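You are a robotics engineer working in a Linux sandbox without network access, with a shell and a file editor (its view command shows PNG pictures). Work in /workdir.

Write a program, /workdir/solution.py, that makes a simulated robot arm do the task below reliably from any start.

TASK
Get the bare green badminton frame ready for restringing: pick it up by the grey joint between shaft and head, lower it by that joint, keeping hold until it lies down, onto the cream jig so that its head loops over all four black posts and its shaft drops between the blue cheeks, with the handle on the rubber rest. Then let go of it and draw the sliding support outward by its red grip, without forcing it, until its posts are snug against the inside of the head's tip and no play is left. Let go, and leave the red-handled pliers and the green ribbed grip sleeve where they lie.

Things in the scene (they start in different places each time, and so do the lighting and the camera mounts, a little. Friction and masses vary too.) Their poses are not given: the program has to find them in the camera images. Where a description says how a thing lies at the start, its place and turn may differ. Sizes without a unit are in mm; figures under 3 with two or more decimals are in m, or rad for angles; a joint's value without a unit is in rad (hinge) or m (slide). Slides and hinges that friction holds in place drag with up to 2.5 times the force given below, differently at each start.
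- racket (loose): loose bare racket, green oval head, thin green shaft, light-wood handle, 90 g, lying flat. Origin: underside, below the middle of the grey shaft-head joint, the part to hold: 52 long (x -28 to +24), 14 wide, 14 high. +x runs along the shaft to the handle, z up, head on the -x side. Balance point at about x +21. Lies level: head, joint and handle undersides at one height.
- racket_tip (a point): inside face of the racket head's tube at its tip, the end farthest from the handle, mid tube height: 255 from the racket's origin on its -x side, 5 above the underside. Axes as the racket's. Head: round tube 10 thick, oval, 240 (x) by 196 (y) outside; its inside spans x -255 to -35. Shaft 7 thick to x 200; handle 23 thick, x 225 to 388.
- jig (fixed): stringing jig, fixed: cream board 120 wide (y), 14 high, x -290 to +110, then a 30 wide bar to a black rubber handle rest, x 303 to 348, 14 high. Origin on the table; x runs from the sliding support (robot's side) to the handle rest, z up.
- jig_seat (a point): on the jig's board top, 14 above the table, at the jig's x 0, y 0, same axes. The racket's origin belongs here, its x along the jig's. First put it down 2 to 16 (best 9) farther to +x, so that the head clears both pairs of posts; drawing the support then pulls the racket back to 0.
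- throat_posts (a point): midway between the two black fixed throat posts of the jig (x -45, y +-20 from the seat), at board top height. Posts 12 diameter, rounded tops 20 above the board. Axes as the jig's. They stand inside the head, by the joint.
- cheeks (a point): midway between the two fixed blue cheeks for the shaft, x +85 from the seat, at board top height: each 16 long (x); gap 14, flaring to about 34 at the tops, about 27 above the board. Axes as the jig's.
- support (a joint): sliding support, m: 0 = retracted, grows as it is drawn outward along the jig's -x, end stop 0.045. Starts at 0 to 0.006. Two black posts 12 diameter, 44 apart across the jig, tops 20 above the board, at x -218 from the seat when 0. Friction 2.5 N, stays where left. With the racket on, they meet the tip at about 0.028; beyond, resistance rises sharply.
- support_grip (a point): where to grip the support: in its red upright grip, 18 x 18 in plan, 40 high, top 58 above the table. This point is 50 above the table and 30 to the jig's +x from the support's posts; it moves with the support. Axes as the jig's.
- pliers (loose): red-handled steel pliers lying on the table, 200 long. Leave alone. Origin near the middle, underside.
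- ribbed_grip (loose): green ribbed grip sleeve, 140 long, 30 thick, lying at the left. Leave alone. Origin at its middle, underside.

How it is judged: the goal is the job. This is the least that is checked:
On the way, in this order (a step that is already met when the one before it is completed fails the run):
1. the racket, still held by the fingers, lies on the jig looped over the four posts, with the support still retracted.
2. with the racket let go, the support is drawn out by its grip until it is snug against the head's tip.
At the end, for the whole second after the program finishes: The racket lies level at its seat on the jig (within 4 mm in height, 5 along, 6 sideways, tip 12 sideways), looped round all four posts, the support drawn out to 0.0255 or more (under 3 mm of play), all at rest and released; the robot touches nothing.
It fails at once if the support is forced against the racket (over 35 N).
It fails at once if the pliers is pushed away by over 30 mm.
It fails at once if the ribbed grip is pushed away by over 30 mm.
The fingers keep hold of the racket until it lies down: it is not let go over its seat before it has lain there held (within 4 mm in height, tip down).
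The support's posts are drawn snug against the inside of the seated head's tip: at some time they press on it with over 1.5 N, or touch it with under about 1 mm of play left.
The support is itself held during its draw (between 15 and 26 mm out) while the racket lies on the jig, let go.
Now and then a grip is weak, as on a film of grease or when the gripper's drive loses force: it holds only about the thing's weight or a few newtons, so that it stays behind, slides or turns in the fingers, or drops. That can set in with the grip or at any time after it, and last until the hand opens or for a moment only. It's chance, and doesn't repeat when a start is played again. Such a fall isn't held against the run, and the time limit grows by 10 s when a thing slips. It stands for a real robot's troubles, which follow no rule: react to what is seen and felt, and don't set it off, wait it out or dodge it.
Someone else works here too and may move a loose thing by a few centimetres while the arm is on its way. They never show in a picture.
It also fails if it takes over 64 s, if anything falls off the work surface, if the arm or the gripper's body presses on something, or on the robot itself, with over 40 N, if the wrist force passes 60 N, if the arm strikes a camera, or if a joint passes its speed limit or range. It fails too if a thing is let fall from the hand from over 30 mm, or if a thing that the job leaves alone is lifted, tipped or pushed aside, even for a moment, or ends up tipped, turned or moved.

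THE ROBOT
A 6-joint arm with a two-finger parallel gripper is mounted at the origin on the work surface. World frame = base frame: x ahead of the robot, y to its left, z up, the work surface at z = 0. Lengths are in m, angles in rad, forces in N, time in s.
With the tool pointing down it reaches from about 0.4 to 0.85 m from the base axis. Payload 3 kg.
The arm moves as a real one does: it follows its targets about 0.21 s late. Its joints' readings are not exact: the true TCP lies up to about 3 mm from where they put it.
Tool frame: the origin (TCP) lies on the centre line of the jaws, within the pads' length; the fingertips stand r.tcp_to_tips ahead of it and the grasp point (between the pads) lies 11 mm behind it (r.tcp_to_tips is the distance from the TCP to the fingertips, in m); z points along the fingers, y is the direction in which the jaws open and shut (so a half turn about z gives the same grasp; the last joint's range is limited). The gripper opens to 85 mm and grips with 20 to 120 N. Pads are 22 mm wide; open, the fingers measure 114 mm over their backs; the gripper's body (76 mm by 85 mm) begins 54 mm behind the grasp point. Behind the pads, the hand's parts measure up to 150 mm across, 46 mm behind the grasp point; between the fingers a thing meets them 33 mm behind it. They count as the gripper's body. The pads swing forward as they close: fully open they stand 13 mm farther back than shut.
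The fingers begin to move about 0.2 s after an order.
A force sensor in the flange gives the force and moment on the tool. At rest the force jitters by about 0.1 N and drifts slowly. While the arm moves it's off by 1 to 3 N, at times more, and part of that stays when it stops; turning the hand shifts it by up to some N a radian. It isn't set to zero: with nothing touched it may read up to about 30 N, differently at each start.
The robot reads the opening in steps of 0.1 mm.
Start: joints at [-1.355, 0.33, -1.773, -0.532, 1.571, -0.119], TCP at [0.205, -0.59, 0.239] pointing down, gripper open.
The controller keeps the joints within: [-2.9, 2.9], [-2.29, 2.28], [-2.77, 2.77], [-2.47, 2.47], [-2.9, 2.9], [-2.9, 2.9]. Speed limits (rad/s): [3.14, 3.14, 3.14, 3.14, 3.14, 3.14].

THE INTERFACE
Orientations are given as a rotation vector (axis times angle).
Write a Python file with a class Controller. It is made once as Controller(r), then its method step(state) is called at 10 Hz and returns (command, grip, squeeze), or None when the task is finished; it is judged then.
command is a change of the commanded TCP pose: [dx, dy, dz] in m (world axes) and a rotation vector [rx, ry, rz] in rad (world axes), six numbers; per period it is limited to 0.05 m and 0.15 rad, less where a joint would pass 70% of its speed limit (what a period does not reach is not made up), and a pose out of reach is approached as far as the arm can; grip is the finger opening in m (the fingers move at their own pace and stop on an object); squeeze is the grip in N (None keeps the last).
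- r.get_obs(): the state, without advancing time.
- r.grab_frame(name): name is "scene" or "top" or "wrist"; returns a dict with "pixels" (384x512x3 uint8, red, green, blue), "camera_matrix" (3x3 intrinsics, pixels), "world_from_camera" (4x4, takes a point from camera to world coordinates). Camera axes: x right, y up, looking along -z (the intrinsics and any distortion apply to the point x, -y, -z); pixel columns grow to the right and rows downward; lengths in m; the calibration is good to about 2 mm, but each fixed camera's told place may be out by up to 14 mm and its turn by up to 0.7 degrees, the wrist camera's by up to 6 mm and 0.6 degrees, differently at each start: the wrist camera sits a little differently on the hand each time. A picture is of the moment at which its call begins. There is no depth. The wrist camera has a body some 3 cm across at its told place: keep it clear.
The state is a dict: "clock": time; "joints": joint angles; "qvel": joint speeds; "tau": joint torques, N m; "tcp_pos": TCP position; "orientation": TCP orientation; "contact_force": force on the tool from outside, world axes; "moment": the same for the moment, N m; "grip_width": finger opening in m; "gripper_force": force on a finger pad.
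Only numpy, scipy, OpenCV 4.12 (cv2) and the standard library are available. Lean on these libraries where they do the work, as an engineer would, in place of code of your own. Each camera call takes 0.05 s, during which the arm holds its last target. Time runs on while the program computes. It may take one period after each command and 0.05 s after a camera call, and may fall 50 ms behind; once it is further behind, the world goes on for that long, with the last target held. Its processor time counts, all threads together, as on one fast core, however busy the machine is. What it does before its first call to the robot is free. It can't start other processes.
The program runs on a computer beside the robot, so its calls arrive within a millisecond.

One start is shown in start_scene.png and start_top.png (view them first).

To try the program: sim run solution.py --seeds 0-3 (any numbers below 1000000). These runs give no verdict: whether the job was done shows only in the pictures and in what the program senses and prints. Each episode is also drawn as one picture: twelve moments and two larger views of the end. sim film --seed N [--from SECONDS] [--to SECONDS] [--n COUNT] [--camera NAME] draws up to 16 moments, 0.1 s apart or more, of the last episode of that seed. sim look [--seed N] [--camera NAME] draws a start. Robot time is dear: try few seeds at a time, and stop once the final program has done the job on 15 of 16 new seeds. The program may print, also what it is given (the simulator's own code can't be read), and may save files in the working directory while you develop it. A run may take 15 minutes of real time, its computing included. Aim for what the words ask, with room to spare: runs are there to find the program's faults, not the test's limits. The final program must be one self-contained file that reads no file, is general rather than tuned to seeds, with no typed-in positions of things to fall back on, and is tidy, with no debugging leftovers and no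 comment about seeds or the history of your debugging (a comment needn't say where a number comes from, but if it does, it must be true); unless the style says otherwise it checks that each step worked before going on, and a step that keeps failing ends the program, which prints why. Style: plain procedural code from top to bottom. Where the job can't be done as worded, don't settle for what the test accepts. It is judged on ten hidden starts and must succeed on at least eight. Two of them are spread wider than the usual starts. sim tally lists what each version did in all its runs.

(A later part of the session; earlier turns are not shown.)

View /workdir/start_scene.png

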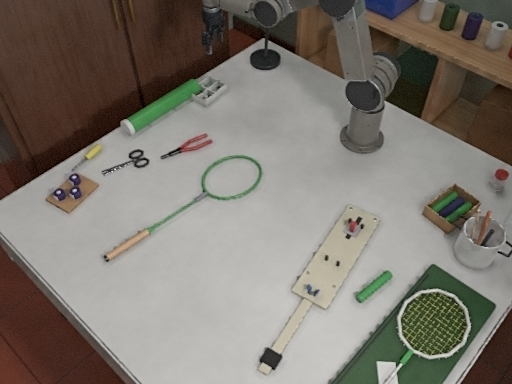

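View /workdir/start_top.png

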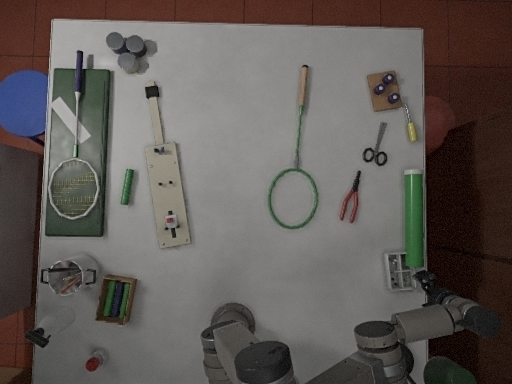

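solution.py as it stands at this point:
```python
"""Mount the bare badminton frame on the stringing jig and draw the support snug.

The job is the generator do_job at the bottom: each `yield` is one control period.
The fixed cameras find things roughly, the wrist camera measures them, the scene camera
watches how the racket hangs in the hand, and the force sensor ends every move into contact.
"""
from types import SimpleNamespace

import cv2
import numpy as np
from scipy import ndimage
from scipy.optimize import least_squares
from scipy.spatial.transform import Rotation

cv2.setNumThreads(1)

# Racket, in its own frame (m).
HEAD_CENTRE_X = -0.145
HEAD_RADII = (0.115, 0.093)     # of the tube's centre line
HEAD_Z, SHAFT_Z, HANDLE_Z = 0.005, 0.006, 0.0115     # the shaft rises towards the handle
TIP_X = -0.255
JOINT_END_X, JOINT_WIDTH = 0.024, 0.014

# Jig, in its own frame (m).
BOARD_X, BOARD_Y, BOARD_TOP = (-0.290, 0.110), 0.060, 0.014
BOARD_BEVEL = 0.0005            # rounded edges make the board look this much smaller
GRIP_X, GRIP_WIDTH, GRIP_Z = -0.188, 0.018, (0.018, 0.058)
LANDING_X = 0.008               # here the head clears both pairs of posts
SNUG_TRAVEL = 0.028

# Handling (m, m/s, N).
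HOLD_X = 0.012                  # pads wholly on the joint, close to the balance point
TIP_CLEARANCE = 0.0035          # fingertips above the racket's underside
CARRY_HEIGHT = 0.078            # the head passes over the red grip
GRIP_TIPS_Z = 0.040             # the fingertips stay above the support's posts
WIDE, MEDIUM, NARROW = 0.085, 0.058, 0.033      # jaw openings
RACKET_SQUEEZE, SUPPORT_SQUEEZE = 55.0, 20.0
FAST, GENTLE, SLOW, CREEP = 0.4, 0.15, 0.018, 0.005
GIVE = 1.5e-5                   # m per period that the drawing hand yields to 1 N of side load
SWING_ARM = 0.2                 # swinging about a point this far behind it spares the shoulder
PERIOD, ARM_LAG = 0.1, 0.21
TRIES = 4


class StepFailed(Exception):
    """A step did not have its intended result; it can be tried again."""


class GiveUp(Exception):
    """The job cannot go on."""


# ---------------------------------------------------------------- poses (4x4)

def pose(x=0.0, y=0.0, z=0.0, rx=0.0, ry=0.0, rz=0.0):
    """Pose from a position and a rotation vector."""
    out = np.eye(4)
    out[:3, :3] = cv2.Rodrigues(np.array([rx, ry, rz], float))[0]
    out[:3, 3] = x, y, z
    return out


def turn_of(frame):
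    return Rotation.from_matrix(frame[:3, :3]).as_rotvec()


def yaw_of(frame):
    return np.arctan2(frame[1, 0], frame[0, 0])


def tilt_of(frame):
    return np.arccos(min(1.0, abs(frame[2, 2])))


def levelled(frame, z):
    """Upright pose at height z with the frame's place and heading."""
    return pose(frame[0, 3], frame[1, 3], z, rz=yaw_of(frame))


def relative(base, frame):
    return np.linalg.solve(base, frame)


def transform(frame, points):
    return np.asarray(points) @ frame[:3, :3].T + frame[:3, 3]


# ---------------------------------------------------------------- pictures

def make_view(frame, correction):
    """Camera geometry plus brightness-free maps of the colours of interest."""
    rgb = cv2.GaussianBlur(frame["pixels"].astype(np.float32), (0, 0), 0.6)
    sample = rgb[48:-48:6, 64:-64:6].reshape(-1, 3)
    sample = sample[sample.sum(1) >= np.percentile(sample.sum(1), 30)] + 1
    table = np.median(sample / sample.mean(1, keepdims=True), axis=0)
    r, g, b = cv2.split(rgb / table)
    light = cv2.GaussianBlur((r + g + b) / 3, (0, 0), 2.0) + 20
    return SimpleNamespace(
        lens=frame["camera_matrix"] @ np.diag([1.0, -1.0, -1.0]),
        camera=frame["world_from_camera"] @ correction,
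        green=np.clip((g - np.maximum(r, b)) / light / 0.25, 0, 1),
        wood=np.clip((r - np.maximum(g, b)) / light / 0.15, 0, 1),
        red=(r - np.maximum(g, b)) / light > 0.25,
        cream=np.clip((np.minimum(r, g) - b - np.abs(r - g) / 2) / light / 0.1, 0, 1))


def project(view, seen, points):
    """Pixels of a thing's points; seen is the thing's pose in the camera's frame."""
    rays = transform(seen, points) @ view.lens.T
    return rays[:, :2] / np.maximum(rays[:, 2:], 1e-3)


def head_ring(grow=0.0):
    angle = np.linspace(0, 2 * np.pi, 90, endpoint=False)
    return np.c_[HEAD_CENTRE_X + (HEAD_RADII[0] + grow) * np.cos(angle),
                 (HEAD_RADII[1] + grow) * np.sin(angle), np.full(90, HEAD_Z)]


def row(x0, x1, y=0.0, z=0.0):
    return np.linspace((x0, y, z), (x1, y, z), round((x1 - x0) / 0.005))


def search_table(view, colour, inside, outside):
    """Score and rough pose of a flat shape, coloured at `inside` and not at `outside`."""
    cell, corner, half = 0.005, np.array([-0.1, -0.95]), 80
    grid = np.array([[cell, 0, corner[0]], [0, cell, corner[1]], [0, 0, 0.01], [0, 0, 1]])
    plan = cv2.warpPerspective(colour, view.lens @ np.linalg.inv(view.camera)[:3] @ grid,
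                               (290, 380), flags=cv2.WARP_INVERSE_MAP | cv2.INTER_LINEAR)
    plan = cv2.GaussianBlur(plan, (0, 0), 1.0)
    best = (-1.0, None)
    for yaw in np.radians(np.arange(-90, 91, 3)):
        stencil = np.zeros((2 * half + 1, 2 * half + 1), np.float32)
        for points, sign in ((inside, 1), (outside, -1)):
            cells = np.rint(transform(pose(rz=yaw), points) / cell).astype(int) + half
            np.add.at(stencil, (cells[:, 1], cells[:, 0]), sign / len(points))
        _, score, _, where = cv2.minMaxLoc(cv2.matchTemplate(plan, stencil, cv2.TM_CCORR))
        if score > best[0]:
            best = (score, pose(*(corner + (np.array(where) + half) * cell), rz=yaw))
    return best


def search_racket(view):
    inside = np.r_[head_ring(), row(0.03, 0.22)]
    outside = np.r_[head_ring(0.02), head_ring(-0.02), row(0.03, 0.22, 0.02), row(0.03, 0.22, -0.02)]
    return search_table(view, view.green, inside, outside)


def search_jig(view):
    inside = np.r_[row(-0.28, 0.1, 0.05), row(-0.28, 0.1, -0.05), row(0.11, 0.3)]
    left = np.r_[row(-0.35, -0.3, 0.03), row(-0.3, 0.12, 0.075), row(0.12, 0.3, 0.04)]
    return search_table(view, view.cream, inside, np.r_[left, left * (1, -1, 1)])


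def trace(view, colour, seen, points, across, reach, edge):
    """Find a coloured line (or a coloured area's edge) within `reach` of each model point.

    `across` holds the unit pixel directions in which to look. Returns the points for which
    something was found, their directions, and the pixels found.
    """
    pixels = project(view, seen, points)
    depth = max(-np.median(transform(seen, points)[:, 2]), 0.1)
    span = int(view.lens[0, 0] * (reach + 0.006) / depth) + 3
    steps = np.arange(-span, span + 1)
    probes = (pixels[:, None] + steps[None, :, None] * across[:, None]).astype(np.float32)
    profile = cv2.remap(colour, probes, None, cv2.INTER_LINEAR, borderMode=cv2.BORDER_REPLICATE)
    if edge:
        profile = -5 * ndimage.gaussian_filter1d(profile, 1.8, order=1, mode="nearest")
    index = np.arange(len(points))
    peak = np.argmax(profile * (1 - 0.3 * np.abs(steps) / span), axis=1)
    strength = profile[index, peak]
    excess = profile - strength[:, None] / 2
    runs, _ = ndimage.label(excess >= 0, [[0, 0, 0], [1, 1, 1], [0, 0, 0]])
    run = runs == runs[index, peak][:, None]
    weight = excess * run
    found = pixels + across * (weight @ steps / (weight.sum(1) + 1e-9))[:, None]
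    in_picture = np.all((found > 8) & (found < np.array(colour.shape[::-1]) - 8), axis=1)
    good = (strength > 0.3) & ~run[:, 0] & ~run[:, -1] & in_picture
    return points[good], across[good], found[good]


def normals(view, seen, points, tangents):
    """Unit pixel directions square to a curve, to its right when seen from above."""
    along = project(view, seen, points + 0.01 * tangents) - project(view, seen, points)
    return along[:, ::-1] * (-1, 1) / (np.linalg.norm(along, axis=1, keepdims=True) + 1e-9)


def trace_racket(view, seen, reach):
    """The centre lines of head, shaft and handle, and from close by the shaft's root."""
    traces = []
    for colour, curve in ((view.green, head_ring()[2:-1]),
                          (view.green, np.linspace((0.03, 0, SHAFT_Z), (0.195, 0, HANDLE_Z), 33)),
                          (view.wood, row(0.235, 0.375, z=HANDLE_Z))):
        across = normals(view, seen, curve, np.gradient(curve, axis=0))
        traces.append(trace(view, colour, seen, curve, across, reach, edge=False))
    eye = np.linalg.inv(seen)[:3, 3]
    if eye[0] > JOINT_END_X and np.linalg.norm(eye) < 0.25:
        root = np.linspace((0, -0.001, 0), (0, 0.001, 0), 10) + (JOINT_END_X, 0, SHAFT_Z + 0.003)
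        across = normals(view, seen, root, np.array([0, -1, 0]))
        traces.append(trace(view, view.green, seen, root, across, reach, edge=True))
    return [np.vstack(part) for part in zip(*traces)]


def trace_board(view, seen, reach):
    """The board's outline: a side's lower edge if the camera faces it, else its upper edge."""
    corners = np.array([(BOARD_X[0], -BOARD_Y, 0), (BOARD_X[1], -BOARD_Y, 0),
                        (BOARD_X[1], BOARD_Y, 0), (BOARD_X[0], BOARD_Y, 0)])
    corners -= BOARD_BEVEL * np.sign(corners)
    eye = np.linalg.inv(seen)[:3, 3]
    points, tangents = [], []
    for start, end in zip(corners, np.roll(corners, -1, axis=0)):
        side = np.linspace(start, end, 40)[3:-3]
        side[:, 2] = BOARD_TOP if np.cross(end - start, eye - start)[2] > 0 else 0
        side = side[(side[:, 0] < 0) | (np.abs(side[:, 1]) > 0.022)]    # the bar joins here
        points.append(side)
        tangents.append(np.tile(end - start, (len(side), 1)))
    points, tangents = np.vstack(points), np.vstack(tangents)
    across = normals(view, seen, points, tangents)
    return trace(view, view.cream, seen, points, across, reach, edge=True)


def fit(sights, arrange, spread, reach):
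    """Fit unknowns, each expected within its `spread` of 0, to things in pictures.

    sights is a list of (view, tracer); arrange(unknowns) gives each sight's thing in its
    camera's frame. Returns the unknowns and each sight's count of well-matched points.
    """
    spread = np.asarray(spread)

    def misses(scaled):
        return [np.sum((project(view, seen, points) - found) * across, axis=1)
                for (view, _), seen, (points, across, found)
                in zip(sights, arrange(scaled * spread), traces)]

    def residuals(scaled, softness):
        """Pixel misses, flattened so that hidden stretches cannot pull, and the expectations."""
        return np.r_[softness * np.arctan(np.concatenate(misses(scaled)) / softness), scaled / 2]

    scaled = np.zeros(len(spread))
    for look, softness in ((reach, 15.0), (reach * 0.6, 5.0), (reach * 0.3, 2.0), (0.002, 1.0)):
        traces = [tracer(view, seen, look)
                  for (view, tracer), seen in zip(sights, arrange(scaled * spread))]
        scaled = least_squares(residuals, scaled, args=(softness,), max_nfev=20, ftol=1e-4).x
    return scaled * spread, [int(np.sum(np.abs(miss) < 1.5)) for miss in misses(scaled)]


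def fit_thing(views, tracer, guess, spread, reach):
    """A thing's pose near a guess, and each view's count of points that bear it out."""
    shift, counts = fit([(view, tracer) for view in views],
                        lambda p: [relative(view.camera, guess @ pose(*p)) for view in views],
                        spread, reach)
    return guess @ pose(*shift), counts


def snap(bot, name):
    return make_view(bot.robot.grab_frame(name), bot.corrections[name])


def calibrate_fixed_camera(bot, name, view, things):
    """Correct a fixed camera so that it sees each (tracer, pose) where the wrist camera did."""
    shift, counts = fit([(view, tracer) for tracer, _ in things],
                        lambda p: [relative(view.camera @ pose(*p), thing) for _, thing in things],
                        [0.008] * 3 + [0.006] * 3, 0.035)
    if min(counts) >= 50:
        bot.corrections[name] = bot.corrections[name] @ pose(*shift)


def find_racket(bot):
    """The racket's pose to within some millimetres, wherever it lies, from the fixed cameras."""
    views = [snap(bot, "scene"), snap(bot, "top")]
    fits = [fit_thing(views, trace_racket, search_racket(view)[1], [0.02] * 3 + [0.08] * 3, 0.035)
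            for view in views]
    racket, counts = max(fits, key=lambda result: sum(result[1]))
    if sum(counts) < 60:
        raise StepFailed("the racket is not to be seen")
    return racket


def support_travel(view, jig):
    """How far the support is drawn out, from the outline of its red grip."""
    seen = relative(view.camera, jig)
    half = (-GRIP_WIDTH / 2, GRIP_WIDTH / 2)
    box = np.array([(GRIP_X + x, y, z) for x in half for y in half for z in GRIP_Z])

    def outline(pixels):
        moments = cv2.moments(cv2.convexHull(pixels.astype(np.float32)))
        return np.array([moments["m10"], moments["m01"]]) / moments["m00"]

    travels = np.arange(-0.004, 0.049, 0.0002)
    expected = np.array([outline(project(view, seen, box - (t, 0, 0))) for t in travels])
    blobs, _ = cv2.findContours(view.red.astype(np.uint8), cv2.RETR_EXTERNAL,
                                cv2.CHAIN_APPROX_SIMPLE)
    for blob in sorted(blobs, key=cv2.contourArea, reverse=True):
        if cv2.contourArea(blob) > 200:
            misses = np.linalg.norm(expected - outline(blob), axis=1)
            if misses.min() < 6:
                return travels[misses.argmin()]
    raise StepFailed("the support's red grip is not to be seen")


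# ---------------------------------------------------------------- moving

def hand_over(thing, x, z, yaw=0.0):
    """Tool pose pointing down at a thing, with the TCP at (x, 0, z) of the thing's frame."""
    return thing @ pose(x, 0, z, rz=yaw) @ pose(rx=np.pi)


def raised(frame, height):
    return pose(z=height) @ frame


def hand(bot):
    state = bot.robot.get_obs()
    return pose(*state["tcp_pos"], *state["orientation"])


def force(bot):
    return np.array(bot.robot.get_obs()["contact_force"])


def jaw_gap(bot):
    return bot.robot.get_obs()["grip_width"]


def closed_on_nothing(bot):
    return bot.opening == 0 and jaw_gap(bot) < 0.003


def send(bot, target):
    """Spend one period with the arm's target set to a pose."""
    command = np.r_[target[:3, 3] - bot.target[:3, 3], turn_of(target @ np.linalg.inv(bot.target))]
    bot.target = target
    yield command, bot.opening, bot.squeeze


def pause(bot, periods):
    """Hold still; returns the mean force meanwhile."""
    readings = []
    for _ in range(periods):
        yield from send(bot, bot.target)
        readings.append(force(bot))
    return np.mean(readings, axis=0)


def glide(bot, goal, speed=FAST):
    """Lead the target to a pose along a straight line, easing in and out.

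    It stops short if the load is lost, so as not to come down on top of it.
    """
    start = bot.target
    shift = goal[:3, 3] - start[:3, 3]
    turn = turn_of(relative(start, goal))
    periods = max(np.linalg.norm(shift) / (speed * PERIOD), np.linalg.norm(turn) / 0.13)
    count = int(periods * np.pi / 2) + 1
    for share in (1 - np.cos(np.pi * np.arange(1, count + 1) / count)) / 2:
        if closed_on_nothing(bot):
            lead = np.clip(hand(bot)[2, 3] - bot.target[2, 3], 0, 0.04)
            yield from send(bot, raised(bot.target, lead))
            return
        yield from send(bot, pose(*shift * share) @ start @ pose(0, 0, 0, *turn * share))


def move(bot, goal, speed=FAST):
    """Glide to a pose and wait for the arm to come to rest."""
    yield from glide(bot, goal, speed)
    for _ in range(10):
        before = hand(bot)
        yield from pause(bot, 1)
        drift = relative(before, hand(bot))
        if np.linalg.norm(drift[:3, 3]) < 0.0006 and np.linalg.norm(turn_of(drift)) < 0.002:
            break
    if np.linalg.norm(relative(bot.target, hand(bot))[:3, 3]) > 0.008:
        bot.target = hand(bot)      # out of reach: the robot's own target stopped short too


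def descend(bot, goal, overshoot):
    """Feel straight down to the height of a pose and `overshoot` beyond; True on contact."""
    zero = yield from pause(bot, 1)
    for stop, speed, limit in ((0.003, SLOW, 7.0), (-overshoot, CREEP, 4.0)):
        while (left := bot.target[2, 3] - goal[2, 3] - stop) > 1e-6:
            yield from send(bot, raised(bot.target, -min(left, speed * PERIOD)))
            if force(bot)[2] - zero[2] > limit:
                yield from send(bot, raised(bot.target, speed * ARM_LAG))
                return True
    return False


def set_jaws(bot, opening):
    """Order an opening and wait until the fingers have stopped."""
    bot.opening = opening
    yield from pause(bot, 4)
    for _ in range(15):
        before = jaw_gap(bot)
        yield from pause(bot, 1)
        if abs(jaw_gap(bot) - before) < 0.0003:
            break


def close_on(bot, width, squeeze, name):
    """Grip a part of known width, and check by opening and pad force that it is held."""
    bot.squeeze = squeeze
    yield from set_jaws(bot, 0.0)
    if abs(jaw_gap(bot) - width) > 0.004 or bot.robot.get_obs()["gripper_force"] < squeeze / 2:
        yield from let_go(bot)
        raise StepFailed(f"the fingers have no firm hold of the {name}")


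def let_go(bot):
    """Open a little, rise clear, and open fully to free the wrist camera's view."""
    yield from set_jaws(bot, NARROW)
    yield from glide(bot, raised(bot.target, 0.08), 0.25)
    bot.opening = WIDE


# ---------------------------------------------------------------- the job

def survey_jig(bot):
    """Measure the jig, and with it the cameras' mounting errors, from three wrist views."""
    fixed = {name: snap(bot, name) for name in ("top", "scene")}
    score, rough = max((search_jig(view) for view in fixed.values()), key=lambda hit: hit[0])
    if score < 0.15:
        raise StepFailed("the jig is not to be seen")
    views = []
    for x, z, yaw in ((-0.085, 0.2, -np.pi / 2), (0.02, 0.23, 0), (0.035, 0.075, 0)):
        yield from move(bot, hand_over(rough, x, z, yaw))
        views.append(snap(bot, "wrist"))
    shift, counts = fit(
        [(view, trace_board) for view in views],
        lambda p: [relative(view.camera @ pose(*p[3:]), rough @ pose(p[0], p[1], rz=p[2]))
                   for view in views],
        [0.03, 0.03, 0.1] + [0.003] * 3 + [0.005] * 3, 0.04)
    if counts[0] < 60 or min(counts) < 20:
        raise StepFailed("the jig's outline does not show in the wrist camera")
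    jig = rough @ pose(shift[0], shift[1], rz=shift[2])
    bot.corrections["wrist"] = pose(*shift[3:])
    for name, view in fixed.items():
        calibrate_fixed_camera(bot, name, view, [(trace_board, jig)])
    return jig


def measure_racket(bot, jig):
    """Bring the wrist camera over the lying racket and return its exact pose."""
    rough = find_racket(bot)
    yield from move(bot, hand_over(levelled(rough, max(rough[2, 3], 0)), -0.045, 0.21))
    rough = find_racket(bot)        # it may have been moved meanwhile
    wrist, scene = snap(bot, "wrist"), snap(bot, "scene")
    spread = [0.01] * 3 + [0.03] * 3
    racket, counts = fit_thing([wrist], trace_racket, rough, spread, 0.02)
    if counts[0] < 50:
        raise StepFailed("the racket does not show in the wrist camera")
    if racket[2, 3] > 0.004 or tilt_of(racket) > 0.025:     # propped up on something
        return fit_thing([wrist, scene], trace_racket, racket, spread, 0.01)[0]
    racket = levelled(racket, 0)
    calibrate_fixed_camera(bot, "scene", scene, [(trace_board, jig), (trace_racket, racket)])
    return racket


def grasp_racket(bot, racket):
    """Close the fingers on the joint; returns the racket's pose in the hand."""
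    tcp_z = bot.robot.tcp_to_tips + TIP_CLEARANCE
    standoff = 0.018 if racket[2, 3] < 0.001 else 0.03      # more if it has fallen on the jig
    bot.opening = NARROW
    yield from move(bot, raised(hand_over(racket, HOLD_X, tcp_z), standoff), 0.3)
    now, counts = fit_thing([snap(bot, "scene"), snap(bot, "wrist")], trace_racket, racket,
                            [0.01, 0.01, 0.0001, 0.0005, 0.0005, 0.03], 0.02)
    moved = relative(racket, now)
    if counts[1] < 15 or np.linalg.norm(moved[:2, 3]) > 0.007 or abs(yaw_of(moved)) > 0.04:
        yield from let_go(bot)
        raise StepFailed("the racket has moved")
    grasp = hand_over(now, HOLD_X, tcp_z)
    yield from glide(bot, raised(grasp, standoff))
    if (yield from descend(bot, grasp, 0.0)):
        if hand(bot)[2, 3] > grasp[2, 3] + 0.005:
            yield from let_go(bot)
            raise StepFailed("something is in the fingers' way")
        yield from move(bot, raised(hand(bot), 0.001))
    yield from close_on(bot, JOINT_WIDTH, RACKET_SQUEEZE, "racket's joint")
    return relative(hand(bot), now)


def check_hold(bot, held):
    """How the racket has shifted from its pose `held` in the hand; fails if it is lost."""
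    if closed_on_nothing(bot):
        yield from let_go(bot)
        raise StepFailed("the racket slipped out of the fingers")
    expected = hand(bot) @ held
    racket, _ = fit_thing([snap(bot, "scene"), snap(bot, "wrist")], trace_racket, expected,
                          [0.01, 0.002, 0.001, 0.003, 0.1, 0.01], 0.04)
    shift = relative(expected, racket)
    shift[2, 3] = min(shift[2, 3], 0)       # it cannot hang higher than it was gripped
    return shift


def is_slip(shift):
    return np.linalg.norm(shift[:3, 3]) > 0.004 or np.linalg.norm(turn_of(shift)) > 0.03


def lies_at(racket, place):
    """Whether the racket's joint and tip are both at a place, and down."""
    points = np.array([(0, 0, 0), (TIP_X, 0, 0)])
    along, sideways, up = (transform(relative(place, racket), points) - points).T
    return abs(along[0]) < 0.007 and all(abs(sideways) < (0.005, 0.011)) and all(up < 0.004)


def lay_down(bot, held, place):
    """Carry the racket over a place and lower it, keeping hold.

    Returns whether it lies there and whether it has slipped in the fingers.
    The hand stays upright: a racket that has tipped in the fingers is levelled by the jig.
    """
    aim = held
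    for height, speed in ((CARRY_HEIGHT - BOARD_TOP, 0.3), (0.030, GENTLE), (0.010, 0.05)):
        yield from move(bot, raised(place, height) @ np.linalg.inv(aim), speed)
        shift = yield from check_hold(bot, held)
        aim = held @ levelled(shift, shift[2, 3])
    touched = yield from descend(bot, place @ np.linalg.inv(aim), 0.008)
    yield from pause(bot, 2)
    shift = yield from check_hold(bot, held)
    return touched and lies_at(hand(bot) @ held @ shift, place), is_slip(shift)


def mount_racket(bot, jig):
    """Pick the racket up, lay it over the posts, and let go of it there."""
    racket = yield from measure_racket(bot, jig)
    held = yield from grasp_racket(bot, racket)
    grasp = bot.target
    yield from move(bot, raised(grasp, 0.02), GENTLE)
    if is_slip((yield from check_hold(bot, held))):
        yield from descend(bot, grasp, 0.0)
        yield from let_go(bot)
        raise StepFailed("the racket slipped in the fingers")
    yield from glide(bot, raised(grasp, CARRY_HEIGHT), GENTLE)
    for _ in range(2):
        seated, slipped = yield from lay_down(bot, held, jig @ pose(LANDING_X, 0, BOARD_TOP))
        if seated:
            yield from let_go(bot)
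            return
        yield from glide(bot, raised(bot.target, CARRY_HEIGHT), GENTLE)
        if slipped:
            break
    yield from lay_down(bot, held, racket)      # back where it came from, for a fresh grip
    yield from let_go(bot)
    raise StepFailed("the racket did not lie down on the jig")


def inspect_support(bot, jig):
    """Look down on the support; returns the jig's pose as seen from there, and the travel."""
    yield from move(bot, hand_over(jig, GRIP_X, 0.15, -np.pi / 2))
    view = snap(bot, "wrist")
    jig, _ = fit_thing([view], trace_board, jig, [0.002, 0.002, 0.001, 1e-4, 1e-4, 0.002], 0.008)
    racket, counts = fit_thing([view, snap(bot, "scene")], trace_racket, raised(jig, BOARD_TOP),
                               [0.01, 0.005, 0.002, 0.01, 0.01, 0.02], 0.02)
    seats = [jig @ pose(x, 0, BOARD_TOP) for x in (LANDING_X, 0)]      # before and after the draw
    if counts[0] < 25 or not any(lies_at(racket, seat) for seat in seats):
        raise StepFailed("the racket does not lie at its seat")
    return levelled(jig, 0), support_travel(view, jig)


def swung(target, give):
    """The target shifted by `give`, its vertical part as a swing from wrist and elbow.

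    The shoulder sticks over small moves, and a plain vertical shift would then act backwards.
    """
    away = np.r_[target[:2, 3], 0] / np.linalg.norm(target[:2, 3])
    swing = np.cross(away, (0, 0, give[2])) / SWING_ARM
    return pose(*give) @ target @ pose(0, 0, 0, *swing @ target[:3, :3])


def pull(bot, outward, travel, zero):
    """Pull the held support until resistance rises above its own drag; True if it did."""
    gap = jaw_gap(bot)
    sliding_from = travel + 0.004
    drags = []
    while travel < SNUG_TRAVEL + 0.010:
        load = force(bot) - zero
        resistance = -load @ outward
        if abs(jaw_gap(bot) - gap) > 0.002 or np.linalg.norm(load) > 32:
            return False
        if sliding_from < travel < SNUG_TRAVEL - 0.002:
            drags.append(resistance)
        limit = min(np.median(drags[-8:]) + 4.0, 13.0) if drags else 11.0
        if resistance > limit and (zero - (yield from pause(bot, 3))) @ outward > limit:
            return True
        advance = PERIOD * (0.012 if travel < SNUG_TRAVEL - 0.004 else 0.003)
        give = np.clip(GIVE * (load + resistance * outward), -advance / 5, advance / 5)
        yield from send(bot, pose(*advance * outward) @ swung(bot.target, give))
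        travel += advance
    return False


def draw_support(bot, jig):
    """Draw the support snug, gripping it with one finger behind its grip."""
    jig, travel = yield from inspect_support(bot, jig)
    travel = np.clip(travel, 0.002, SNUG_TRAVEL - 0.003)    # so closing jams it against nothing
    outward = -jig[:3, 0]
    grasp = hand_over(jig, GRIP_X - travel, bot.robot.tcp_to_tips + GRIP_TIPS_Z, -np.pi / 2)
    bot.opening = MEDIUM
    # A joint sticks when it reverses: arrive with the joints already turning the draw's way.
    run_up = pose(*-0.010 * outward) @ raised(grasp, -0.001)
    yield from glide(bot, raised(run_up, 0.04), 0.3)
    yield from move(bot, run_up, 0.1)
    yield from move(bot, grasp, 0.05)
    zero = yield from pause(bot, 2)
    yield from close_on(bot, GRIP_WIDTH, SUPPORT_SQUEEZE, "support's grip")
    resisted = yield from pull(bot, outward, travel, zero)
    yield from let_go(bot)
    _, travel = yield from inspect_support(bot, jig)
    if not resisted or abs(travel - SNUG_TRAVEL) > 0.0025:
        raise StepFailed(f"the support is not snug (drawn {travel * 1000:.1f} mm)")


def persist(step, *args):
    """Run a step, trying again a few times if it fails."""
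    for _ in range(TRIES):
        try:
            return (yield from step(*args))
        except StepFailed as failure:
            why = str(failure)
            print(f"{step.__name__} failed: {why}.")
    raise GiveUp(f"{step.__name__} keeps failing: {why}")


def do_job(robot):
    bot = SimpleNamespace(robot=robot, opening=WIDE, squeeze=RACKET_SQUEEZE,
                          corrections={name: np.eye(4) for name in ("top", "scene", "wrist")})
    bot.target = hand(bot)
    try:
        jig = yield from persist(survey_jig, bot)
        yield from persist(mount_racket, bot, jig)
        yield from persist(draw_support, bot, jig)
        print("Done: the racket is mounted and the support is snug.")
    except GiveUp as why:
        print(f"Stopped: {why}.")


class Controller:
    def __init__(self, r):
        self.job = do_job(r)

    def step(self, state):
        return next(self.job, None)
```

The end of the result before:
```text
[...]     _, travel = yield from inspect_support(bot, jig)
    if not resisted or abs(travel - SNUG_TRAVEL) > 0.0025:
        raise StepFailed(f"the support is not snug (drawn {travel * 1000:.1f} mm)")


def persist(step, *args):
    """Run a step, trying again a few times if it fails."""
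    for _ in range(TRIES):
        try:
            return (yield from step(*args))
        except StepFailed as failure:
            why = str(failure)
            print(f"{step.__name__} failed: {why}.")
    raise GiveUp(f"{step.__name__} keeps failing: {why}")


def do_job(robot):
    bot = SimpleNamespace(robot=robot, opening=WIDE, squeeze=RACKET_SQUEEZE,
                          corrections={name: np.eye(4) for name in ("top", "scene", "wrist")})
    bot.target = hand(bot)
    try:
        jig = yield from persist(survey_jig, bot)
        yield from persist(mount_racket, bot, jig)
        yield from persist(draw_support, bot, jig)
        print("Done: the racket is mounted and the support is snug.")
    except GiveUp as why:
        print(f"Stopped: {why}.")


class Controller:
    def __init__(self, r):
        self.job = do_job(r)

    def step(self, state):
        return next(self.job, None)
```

```bash
cd /workdir; python3 - <<'E'
exec(open('dev/ed.py').read())
a=s.index('def move(');b=s.index('def descend')
rep(s[a:b],'''def settle(bot):
    """Wait until the arm has caught up with its target and come to rest."""
    yield from pause(bot, 2)
    for _ in range(10):
        before = hand(bot)
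        yield from pause(bot, 1)
        drift = relative(before, hand(bot))
        if np.linalg.norm(drift[:3, 3]) < 0.0006 and np.linalg.norm(turn_of(drift)) < 0.002:
            return


def move(bot, goal, speed=FAST):
    """Glide to a pose and come to rest; makes up once for commands the robot cut short."""
    for _ in range(2):
        yield from glide(bot, goal, speed)
        yield from settle(bot)
        if np.linalg.norm(relative(bot.target, hand(bot))[:3, 3]) < 0.004:
            return
        bot.target = hand(bot)


''')
rep('''    score, rough = max((search_jig(view) for view in fixed.values()), key=lambda hit: hit[0])
    if score < 0.15:
''','''    for view in fixed.values():
        score, rough = search_jig(view)
        if score > 0.3:
            break
    else:
''')
rep("TRIES = 4","TRIES = 5")
rep("# swinging about a point this far behind it spares the shoulder","# a swing about a point this much nearer the base spares the shoulder")
rep('''    sample = rgb[48''','''    # White balance on the grey table, which fills most of the picture's middle.
    sample = rgb[48''')
rep('''    outside = np.r_[head_ring(0.02), head_ring(-0.02), row(0.03, 0.22, 0.02), row(0.03, 0.22, -0.02)]''','''    outside = np.r_[head_ring(0.02), head_ring(-0.02),
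                    row(0.03, 0.22, 0.02), row(0.03, 0.22, -0.02)]''')
rep('''def head_ring(grow=0.0):
''','''def head_ring(grow=0.0):
    """Points round the head's centre line, starting at the joint."""
''')
rep('''def row(x0, x1, y=0.0, z=0.0):
''','''def row(x0, x1, y=0.0, z=0.0):
    """Points along x, about 5 mm apart."""
''')
s=s.replace("outline(pixels)","centre(pixels)").replace("outline(project","centre(project").replace("outline(blob)","centre(blob)")
rep('''(drawn {travel * 1000:.1f} mm)")
''','''(drawn {travel * 1000:.1f} mm)")
    return travel
''')
rep('''"""Draw the support snug, gripping it with one finger behind its grip."""''','''"""Draw the support snug, with the jaws in line with the slide; returns its travel."""''')
rep('''        yield from persist(draw_support, bot, jig)
        print("Done: the racket is mounted and the support is snug.")''','''        travel = yield from persist(draw_support, bot, jig)
        print(f"Done: the racket is mounted and the support is snug at {travel * 1000:.1f} mm.")''')
rep("and the force sensor ends every move into contact.","and the force sensor tells when it is down or snug.")
E
python3 - <<'E'
import sys,pickle,glob;sys.path.insert(0,'/workdir')
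from solution import *
for f in sorted(glob.glob('/workdir/dev/log_*.pkl')):
    J,F,S=pickle.load(open(f,'rb'));o=[]
    for k in F[:2]:
        sc,T=search_jig(make_view(*k[2:]));o.append((k[1],round(sc,2),(relative(J,T)[:2,3]*1e3).round().tolist()))
    print(f[-11:],o)
E
sim run solution.py --seeds 100-103
```

```text
571_274.pkl [('top', 0.59, [3.0, -4.0]), ('scene', 0.62, [-1.0, -14.0])]
572_273.pkl [('top', 0.59, [3.0, -4.0]), ('scene', 0.62, [-2.0, -14.0])]
577_190.pkl [('top', 0.57, [17.0, 2.0]), ('scene', 0.57, [-23.0, 1.0])]
597_206.pkl [('top', 0.58, [13.0, 2.0]), ('scene', 0.61, [-1.0, 14.0])]
621_265.pkl [('top', 0.54, [-1.0, -5.0]), ('scene', 0.6, [-11.0, -6.0])]
625_196.pkl [('top', 0.57, [-1.0, -11.0]), ('scene', 0.64, [9.0, -2.0])]
626_144.pkl [('top', 0.57, [13.0, 7.0]), ('scene', 0.62, [0.0, 26.0])]
631_224.pkl [('top', 0.57, [-2.0, -4.0]), ('scene', 0.6, [-17.0, 10.0])]
636_150.pkl [('top', 0.55, [-2.0, -6.0]), ('scene', 0.57, [18.0, -1.0])]
637_150.pkl [('top', 0.55, [-2.0, -6.0]), ('scene', 0.57, [18.0, -1.0])]
641_235.pkl [('top', 0.58, [2.0, -11.0]), ('scene', 0.58, [18.0, -8.0])]
650_100.pkl [('top', 0.54, [-7.0, 21.0]), ('scene', 0.62, [16.0, 6.0])]
650_101.pkl [('top', 0.54, [-7.0, 21.0]), ('scene', 0.62, [16.0, 6.0])]
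667_116.pkl [('top', 0.53, [2.0, -1.0]), ('scene', 0.56, [0.0, 18.0])]
seed 100: ran (38.28 s, 0.23 s of it while the program computed)
  peaks (forces smoothed over 0.04 s; joint_speed as a share of its limit): {'wrist_N': 14.69, 'joint_speed': 0.45}
  printed:
    Done: the racket is mounted and the support is snug at 29.0 mm.
seed 101: ran (36.11 s, 0.26 s of it while the program computed)
  peaks (forces smoothed over 0.04 s; joint_speed as a share of its limit): {'wrist_N': 19.42, 'joint_speed': 0.41}
  printed:
    Done: the racket is mounted and the support is snug at 28.6 mm.
seed 102: ran (36.6 s, 0.25 s of it while the program computed)
  peaks (forces smoothed over 0.04 s; joint_speed as a share of its limit): {'wrist_N': 17.34, 'joint_speed': 0.42}; upsets: ['racket was moved 26 mm at 9.0 s']
  printed:
    Done: the racket is mounted and the support is snug at 28.6 mm.
seed 103: ran (38.28 s, 0.23 s of it while the program computed)
  peaks (forces smoothed over 0.04 s; joint_speed as a share of its limit): {'wrist_N': 19.36, 'joint_speed': 0.41}; upsets: ['racket was moved 18 mm at 9.7 s']
  printed:
    Done: the racket is mounted and the support is snug at 28.8 mm.
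seed 100 drawn, picture: /workdir/pics/film_25_100.png
seed 101 drawn, picture: /workdir/pics/film_25_101.png
seed 102 drawn, picture: /workdir/pics/film_25_102.png
seed 103 drawn, picture: /workdir/pics/film_25_103.png
4 run
```

View /workdir/pics/film_25_100.png

```bash
cd /workdir; sim run solution.py --seeds 104-109
```

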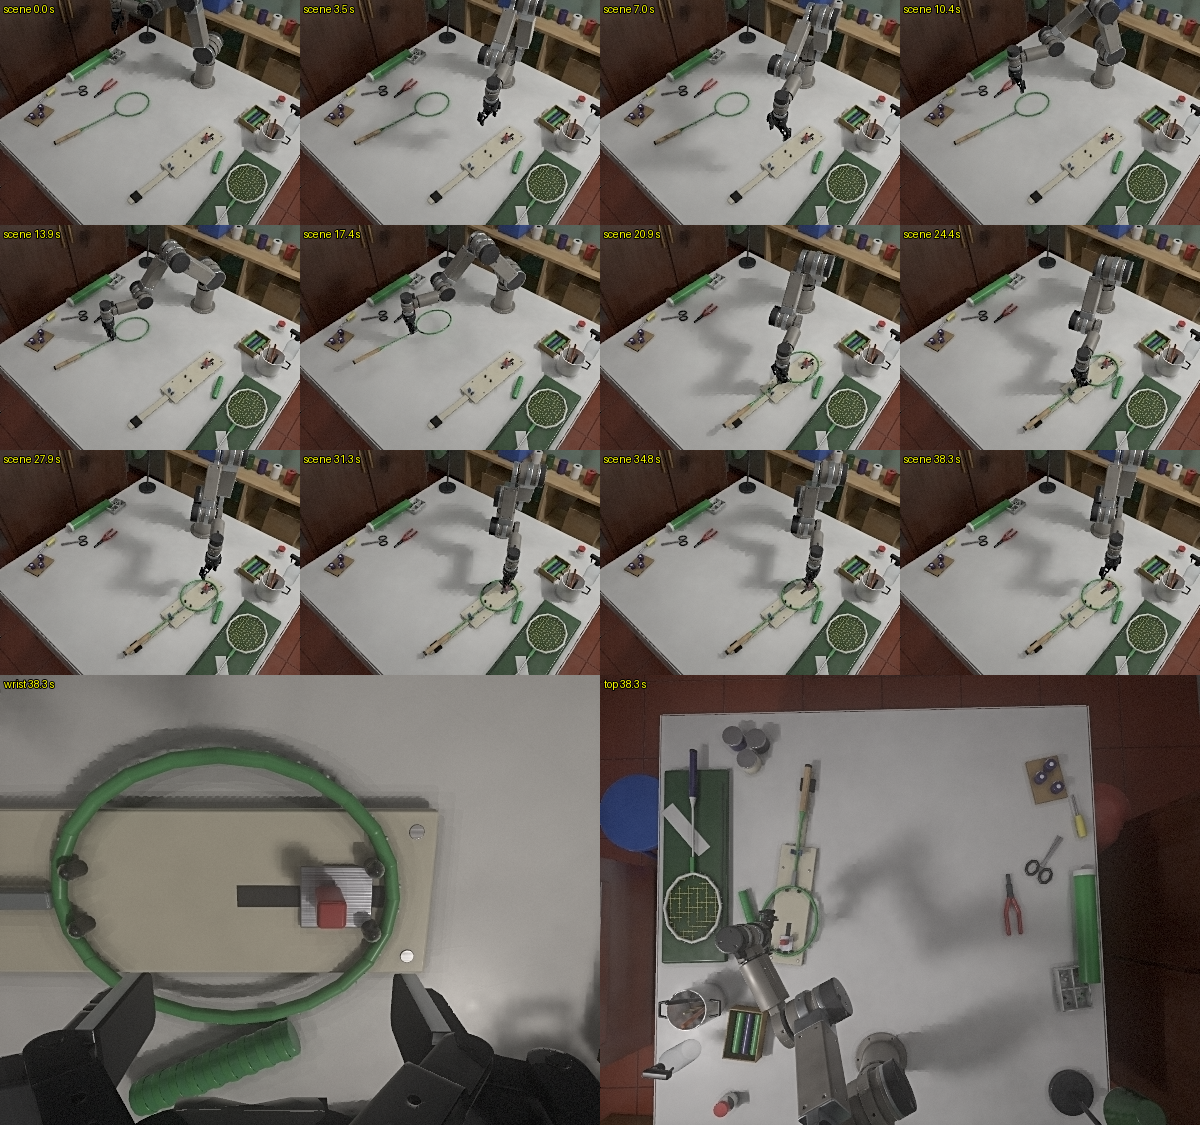

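```text
seed 104: ran (43.53 s, 0.23 s of it while the program computed)
  peaks (forces smoothed over 0.04 s; joint_speed as a share of its limit): {'wrist_N': 16.65, 'joint_speed': 0.44}
  printed:
    survey_jig failed: the jig's outline does not show in the wrist camera.
    Done: the racket is mounted and the support is snug at 29.2 mm.
seed 105: ran (38.5 s, 0.25 s of it while the program computed)
  peaks (forces smoothed over 0.04 s; joint_speed as a share of its limit): {'wrist_N': 14.76, 'joint_speed': 0.43}; upsets: ['racket was moved 29 mm at 10.4 s']
  printed:
    Done: the racket is mounted and the support is snug at 29.2 mm.
seed 106: ran (37.38 s, 0.23 s of it while the program computed)
  peaks (forces smoothed over 0.04 s; joint_speed as a share of its limit): {'wrist_N': 17.45, 'joint_speed': 0.41}
  printed:
    Done: the racket is mounted and the support is snug at 28.8 mm.
seed 107: ran (44.23 s, 0.33 s of it while the program computed)
  peaks (forces smoothed over 0.04 s; joint_speed as a share of its limit): {'wrist_N': 18.66, 'joint_speed': 0.4}
  printed:
    survey_jig failed: the jig's outline does not show in the wrist camera.
    Done: the racket is mounted and the support is snug at 29.0 mm.
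seed 108: ran (37.9 s, 0.25 s of it while the program computed)
  peaks (forces smoothed over 0.04 s; joint_speed as a share of its limit): {'wrist_N': 17.67, 'joint_speed': 0.43}; upsets: ['racket was moved 27 mm at 9.5 s']
  printed:
    Done: the racket is mounted and the support is snug at 29.2 mm.
seed 109: ran (35.05 s)
  peaks (forces smoothed over 0.04 s; joint_speed as a share of its limit): {'wrist_N': 1.5, 'joint_speed': 0.41}
  printed:
    survey_jig failed: the jig's outline does not show in the wrist camera.
    survey_jig failed: the jig's outline does not show in the wrist camera.
    survey_jig failed: the jig's outline does not show in the wrist camera.
    survey_jig failed: the jig's outline does not show in the wrist camera.
    survey_jig failed: the jig's outline does not show in the wrist camera.
    Stopped: survey_jig keeps failing: the jig's outline does not show in the wrist camera.
seed 104 drawn, picture: /workdir/pics/film_31_104.png
seed 105 drawn, picture: /workdir/pics/film_31_105.png
seed 106 drawn, picture: /workdir/pics/film_31_106.png
seed 107 drawn, picture: /workdir/pics/film_31_107.png
seed 108 drawn, picture: /workdir/pics/film_31_108.png
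seed 109 drawn, picture: /workdir/pics/film_31_109.png
6 run
```

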